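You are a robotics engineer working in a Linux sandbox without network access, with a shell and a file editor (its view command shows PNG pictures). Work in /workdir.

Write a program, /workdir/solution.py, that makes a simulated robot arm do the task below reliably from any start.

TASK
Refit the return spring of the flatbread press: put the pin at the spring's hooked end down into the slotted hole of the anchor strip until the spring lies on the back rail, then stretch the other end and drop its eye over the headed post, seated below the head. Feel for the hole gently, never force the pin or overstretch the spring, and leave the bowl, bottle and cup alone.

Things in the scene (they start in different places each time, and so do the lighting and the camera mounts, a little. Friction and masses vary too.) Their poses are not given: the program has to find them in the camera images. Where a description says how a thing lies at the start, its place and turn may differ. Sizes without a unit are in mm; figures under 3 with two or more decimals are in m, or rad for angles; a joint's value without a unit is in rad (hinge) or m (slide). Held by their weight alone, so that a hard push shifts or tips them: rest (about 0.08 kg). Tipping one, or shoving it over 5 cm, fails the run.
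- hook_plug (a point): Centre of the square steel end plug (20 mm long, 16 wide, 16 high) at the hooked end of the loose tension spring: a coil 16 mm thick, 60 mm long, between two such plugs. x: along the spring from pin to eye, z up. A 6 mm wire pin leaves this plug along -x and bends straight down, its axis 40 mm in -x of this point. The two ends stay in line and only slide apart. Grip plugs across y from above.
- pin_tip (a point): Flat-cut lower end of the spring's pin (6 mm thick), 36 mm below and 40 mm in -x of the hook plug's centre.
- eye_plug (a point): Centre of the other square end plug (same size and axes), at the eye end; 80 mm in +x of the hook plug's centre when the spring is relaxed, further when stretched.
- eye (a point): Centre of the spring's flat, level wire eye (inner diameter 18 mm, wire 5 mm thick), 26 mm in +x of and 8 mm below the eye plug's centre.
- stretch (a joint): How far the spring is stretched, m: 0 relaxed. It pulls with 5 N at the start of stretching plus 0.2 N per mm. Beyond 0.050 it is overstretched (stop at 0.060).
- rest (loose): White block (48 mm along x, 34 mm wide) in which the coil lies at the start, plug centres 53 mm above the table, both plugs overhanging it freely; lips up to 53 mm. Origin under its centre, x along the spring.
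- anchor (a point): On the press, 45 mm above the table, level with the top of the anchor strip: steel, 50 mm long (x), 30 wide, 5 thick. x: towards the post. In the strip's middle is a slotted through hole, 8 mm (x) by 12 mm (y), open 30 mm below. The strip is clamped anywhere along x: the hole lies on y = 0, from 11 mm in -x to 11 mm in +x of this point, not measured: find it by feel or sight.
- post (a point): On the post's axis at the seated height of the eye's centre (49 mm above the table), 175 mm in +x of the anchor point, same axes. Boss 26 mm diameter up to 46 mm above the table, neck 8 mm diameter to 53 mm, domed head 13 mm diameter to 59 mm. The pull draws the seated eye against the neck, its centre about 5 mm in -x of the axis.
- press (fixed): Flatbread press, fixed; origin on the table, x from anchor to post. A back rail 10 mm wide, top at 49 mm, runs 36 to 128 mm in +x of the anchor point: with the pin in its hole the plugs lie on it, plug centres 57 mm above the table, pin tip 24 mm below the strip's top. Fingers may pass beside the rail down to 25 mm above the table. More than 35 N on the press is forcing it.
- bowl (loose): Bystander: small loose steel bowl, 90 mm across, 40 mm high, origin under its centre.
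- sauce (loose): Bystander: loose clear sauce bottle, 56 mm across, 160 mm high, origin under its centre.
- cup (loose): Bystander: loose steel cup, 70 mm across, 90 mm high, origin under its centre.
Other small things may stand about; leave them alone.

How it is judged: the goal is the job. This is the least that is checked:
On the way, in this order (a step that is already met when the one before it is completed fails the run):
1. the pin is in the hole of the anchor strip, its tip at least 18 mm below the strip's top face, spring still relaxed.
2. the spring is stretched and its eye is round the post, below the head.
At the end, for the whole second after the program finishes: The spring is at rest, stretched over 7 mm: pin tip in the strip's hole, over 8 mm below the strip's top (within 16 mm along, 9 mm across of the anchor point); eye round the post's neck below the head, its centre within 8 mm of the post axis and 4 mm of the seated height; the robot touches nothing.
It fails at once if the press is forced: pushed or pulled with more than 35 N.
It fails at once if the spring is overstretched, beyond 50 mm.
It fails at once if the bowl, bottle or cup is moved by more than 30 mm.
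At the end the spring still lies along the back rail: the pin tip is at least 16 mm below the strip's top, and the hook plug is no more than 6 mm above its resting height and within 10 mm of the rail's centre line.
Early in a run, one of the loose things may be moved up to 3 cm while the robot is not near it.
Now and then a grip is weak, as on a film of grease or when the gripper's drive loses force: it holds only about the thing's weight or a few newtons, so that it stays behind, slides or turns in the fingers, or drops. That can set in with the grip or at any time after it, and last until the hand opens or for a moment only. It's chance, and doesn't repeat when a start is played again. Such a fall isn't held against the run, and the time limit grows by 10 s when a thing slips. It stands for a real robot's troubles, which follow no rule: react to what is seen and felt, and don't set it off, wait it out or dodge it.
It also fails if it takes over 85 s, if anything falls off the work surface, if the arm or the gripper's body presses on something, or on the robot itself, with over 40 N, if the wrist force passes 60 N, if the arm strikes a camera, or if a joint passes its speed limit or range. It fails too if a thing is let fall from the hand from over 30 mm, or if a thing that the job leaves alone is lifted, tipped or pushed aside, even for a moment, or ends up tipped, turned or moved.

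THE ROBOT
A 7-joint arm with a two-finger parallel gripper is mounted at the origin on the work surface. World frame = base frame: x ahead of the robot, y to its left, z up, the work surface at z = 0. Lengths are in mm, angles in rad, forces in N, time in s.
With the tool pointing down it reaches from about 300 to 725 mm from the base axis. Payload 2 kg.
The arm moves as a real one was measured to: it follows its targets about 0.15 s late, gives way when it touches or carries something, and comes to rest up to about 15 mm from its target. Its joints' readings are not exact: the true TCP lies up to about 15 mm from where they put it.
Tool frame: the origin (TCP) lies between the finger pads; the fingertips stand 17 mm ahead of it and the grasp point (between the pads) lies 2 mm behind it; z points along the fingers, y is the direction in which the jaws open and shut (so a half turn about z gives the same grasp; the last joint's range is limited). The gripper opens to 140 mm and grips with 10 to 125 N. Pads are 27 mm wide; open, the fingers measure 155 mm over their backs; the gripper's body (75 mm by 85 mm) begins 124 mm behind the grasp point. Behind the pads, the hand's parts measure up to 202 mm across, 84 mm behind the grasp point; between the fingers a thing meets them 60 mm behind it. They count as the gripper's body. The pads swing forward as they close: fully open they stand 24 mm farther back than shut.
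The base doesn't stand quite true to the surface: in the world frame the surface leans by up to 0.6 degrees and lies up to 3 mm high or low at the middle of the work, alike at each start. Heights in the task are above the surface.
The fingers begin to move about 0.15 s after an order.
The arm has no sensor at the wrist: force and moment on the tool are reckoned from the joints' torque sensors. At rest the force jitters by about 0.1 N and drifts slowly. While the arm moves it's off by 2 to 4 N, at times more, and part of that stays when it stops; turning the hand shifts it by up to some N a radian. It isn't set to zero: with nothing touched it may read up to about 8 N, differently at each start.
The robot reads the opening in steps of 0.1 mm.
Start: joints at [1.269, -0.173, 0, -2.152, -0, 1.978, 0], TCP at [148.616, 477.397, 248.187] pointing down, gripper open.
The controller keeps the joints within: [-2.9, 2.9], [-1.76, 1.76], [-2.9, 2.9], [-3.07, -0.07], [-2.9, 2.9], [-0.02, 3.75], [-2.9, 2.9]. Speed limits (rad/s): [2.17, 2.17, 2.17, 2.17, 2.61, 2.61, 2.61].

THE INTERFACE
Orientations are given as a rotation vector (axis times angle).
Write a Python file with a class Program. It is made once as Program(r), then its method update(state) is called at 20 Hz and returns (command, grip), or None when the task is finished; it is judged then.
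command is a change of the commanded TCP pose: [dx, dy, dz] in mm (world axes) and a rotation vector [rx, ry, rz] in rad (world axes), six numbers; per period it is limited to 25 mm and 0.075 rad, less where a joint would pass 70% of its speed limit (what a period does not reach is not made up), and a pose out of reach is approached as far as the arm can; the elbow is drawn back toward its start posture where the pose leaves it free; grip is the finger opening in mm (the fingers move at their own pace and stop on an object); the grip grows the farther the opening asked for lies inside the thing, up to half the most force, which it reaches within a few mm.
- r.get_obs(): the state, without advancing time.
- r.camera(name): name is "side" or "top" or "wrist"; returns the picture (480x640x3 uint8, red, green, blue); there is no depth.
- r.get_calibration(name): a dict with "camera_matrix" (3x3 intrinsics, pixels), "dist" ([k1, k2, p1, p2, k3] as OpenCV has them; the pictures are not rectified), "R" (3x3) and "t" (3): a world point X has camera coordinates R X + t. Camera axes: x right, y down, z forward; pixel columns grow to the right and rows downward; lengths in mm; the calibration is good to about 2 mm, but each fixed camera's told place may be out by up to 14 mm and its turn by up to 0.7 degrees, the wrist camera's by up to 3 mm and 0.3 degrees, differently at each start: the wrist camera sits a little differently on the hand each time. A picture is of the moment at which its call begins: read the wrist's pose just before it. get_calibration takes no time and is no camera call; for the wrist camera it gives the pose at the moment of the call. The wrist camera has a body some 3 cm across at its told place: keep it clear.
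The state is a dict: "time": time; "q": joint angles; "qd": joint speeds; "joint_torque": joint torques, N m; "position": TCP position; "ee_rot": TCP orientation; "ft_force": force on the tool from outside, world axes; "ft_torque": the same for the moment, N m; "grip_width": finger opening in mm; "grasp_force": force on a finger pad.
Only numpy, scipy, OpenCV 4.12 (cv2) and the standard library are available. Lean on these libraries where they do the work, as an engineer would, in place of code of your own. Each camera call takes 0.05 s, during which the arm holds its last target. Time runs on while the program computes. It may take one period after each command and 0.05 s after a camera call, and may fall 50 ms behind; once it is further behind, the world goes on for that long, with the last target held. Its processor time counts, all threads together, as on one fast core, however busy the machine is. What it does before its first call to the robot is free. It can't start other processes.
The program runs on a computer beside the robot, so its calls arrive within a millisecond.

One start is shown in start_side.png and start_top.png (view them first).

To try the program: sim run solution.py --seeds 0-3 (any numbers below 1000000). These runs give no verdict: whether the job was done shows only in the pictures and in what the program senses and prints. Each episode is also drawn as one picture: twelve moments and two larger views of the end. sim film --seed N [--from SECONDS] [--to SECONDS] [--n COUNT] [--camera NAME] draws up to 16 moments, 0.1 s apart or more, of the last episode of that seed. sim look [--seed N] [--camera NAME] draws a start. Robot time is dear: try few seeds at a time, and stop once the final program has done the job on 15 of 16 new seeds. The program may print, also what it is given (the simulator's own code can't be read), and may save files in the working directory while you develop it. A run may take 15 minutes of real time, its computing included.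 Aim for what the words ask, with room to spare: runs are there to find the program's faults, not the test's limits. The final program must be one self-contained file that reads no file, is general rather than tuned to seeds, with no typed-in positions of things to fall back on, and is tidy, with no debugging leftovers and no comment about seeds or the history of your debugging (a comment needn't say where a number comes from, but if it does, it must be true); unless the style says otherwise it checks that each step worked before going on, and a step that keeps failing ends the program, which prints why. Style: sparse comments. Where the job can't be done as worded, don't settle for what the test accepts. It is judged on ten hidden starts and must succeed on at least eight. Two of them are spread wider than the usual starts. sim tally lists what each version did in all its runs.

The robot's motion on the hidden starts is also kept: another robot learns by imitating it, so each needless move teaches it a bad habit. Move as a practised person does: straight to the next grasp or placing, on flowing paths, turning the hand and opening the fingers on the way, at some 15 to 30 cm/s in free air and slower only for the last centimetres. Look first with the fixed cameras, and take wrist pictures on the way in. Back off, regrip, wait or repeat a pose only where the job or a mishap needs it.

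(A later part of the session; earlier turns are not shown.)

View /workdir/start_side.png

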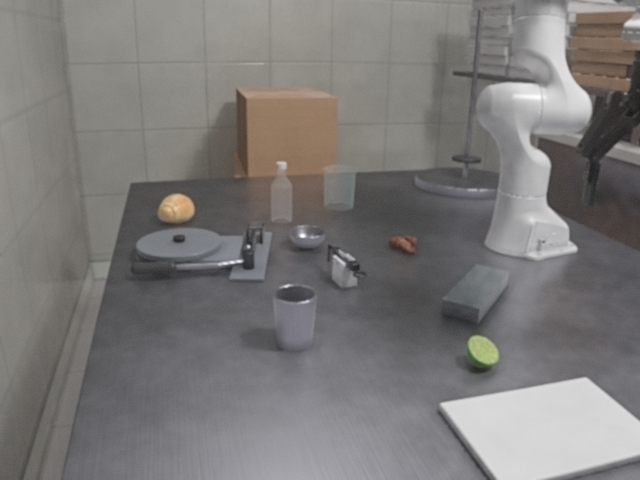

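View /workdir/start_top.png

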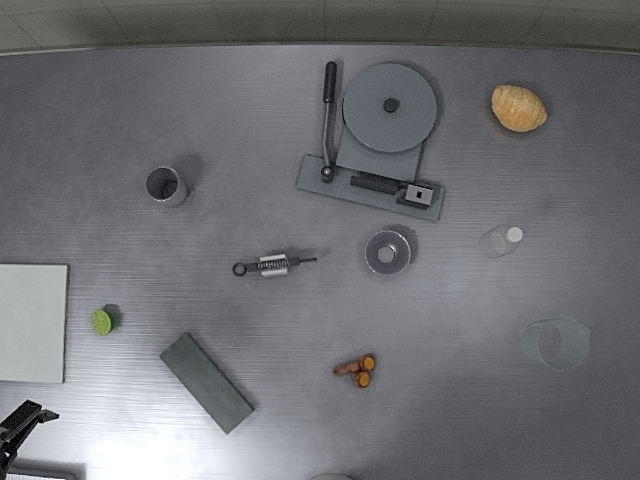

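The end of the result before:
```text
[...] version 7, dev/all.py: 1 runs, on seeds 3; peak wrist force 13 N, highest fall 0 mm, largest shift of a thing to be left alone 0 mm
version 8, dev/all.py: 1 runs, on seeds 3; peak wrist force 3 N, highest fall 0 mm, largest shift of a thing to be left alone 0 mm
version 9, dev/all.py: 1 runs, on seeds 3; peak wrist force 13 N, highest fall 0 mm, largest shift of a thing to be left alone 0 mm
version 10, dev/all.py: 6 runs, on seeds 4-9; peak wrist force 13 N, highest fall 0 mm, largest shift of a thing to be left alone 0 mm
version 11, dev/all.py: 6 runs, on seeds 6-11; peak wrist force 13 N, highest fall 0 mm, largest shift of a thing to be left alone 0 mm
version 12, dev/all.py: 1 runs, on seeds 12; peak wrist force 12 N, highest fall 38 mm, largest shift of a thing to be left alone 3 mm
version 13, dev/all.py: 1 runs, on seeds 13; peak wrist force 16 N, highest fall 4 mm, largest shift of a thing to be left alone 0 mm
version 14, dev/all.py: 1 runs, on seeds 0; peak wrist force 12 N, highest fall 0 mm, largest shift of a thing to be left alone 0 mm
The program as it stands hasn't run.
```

```bash
cd /workdir && ls data | head -50; python3 dev/show.py 50517 l 0 18 | awk '{print $1,$2,$(NF-9),$(NF-8),$(NF-7),$0}' | grep -o -E '^[0-9.]+ [a-z_/]+|w[0-9.]+ g[0-9-]+' | paste - - | awk 'NR%2==0' | column -c 200 | head -80; python3 - <<'E'
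import pickle,sys
sys.path.insert(0,'dev')
L,N,P=pickle.load(open('data/r50517.pkl','rb'))
print([ (round(l['t'],2),l['w'],round(l['st']['grasp_force'],2)) for l in L][40:90])
E
```

```text
ex0.pkl
ex13002.pkl
ex2588.pkl
ex49152.pkl
fits.pkl
k
plant.npy
r16507.pkl
r18092.pkl
r1863.pkl
r21483.pkl
r2588.pkl
r30096.pkl
r31206.pkl
r36657.pkl
r40030.pkl
r50517.pkl
r66958.pkl
r8037.pkl
s13002.pkl
s16507.pkl
s18092.pkl
s1863.pkl
s21483.pkl
s2588.pkl
s30096.pkl
s31206.pkl
s36657.pkl
s40030.pkl
s49152.pkl
s50517.pkl
s66958.pkl
s8037.pkl
unst.pkl
[(2.38, 47.955000000000005, 0.0), (2.42, 47.955000000000005, 0.0), (2.48, 47.955000000000005, 0.0), (2.58, 47.955000000000005, 0.0), (2.62, 47.955000000000005, 0.0), (2.67, 47.955000000000005, 0.0), (2.77, 47.955000000000005, 0.0), (2.83, 47.955000000000005, 0.0), (2.88, 47.955000000000005, 0.0), (2.98, 47.955000000000005, 0.0), (3.02, 47.955000000000005, 0.0), (3.08, 47.955000000000005, 0.0), (3.12, 47.955000000000005, 0.0), (3.17, 47.955000000000005, 0.0), (3.23, 47.955000000000005, 0.0), (3.27, 47.955000000000005, 0.0), (3.33, 47.955000000000005, 0.0), (3.38, 47.955000000000005, 0.0), (3.42, 47.955000000000005, 0.0), (3.48, 47.955000000000005, 0.0), (3.52, 38.065000000000005, 0.0), (3.58, 25.645, 0.0), (3.62, 13.799999999999999, 35.23), (3.73, 12.42, 62.68), (3.77, 12.42, 62.67), (3.83, 12.42, 62.72), (3.92, 12.42, 62.78), (3.98, 12.42, 62.68), (4.03, 12.42, 62.68), (4.12, 12.42, 62.68), (4.17, 12.42, 62.68), (4.22, 12.42, 62.69), (4.33, 12.42, 62.69), (4.38, 12.42, 62.69), (4.42, 12.42, 62.67), (4.53, 12.42, 62.67), (4.58, 12.42, 62.67), (4.62, 12.42, 62.66), (4.72, 12.42, 62.66), (4.78, 12.42, 62.66), (4.83, 12.42, 62.65), (4.92, 12.42, 62.65), (4.97, 12.42, 62.64), (5.03, 12.42, 62.63), (5.12, 12.42, 62.64), (5.17, 12.42, 62.66), (5.22, 12.42, 62.66), (5.33, 12.42, 62.66), (5.38, 12.42, 62.64), (5.42, 12.42, 62.64)]
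bash: column: command not found
Traceback (most recent call last):
  File "/workdir/dev/show.py", line 6, in <module>
    P=[(*p[:3],cv2.cvtColor(p[3],cv2.COLOR_GRAY2RGB)) for p in P]
               ~~~~~~~~~~~~^^^^^^^^^^^^^^^^^^^^^^^^^
cv2.error: OpenCV(4.12.0) /io/opencv/modules/imgproc/src/color.simd_helpers.hpp:92: error: (-15:Bad number of channels) in function 'cv::impl::{anonymous}::CvtHelper<VScn, VDcn, VDepth, sizePolicy>::CvtHelper(cv::InputArray, cv::OutputArray, int) [with VScn = cv::impl::{anonymous}::Set<1>; VDcn = cv::impl::{anonymous}::Set<3, 4>; VDepth = cv::impl::{anonymous}::Set<0, 2, 5>; cv::impl::{anonymous}::SizePolicy sizePolicy = cv::impl::<unnamed>::NONE; cv::InputArray = const cv::_InputArray&; cv::OutputArray = const cv::_OutputArray&]'
> Invalid number of channels in input image:
>     'VScn::contains(scn)'
> where
>     'scn' is 3
```

```bash
cd /workdir && sim film --seed 12 --from 4 --to 8.5 --n 16; ls pics | tail -30
```

```text
picture: /workdir/pics/part_2_12.png
film_20_3.png
film_21_3.png
film_22_3.png
film_23_3.png
film_29_4.png
film_29_5.png
film_29_6.png
film_29_7.png
film_29_8.png
film_29_9.png
film_35_10.png
film_35_11.png
film_35_6.png
film_35_7.png
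film_35_8.png
film_35_9.png
film_36_12.png
film_37_13.png
film_38_0.png
film_3_0.png
look_1.png
look_2.png
look_3.png
look_4.png
look_5.png
look_6.png
look_7.png
part_0_12.png
part_1_12.png
part_2_12.png
```

View /workdir/pics/part_2_12.png

View /workdir/pics/film_36_12.png

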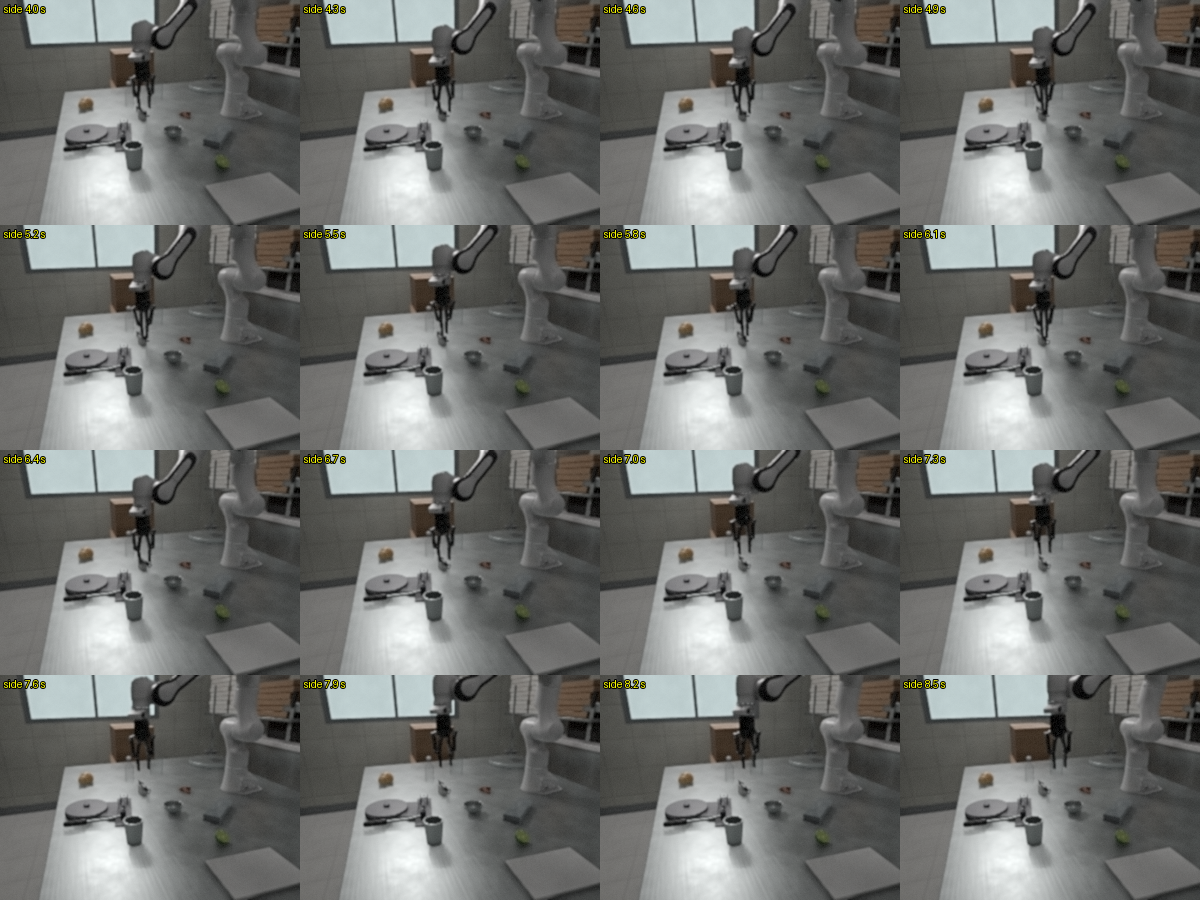

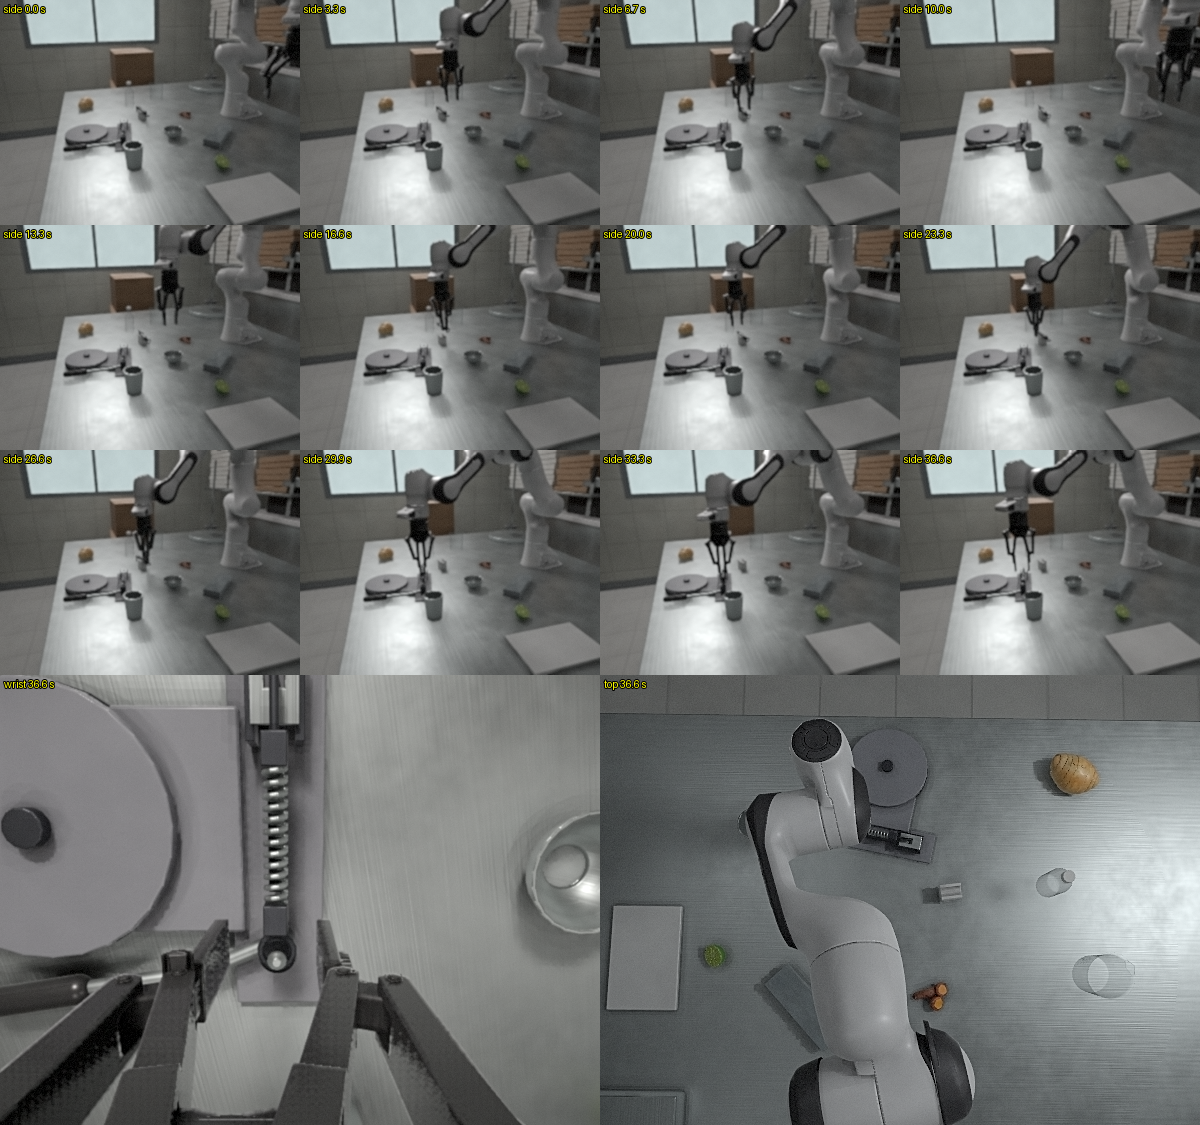

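```bash
cd /workdir && sim film --seed 12 --from 14 --to 26 --n 16 --camera wrist
```

```text
picture: /workdir/pics/part_3_12.png
```

View /workdir/pics/part_3_12.png

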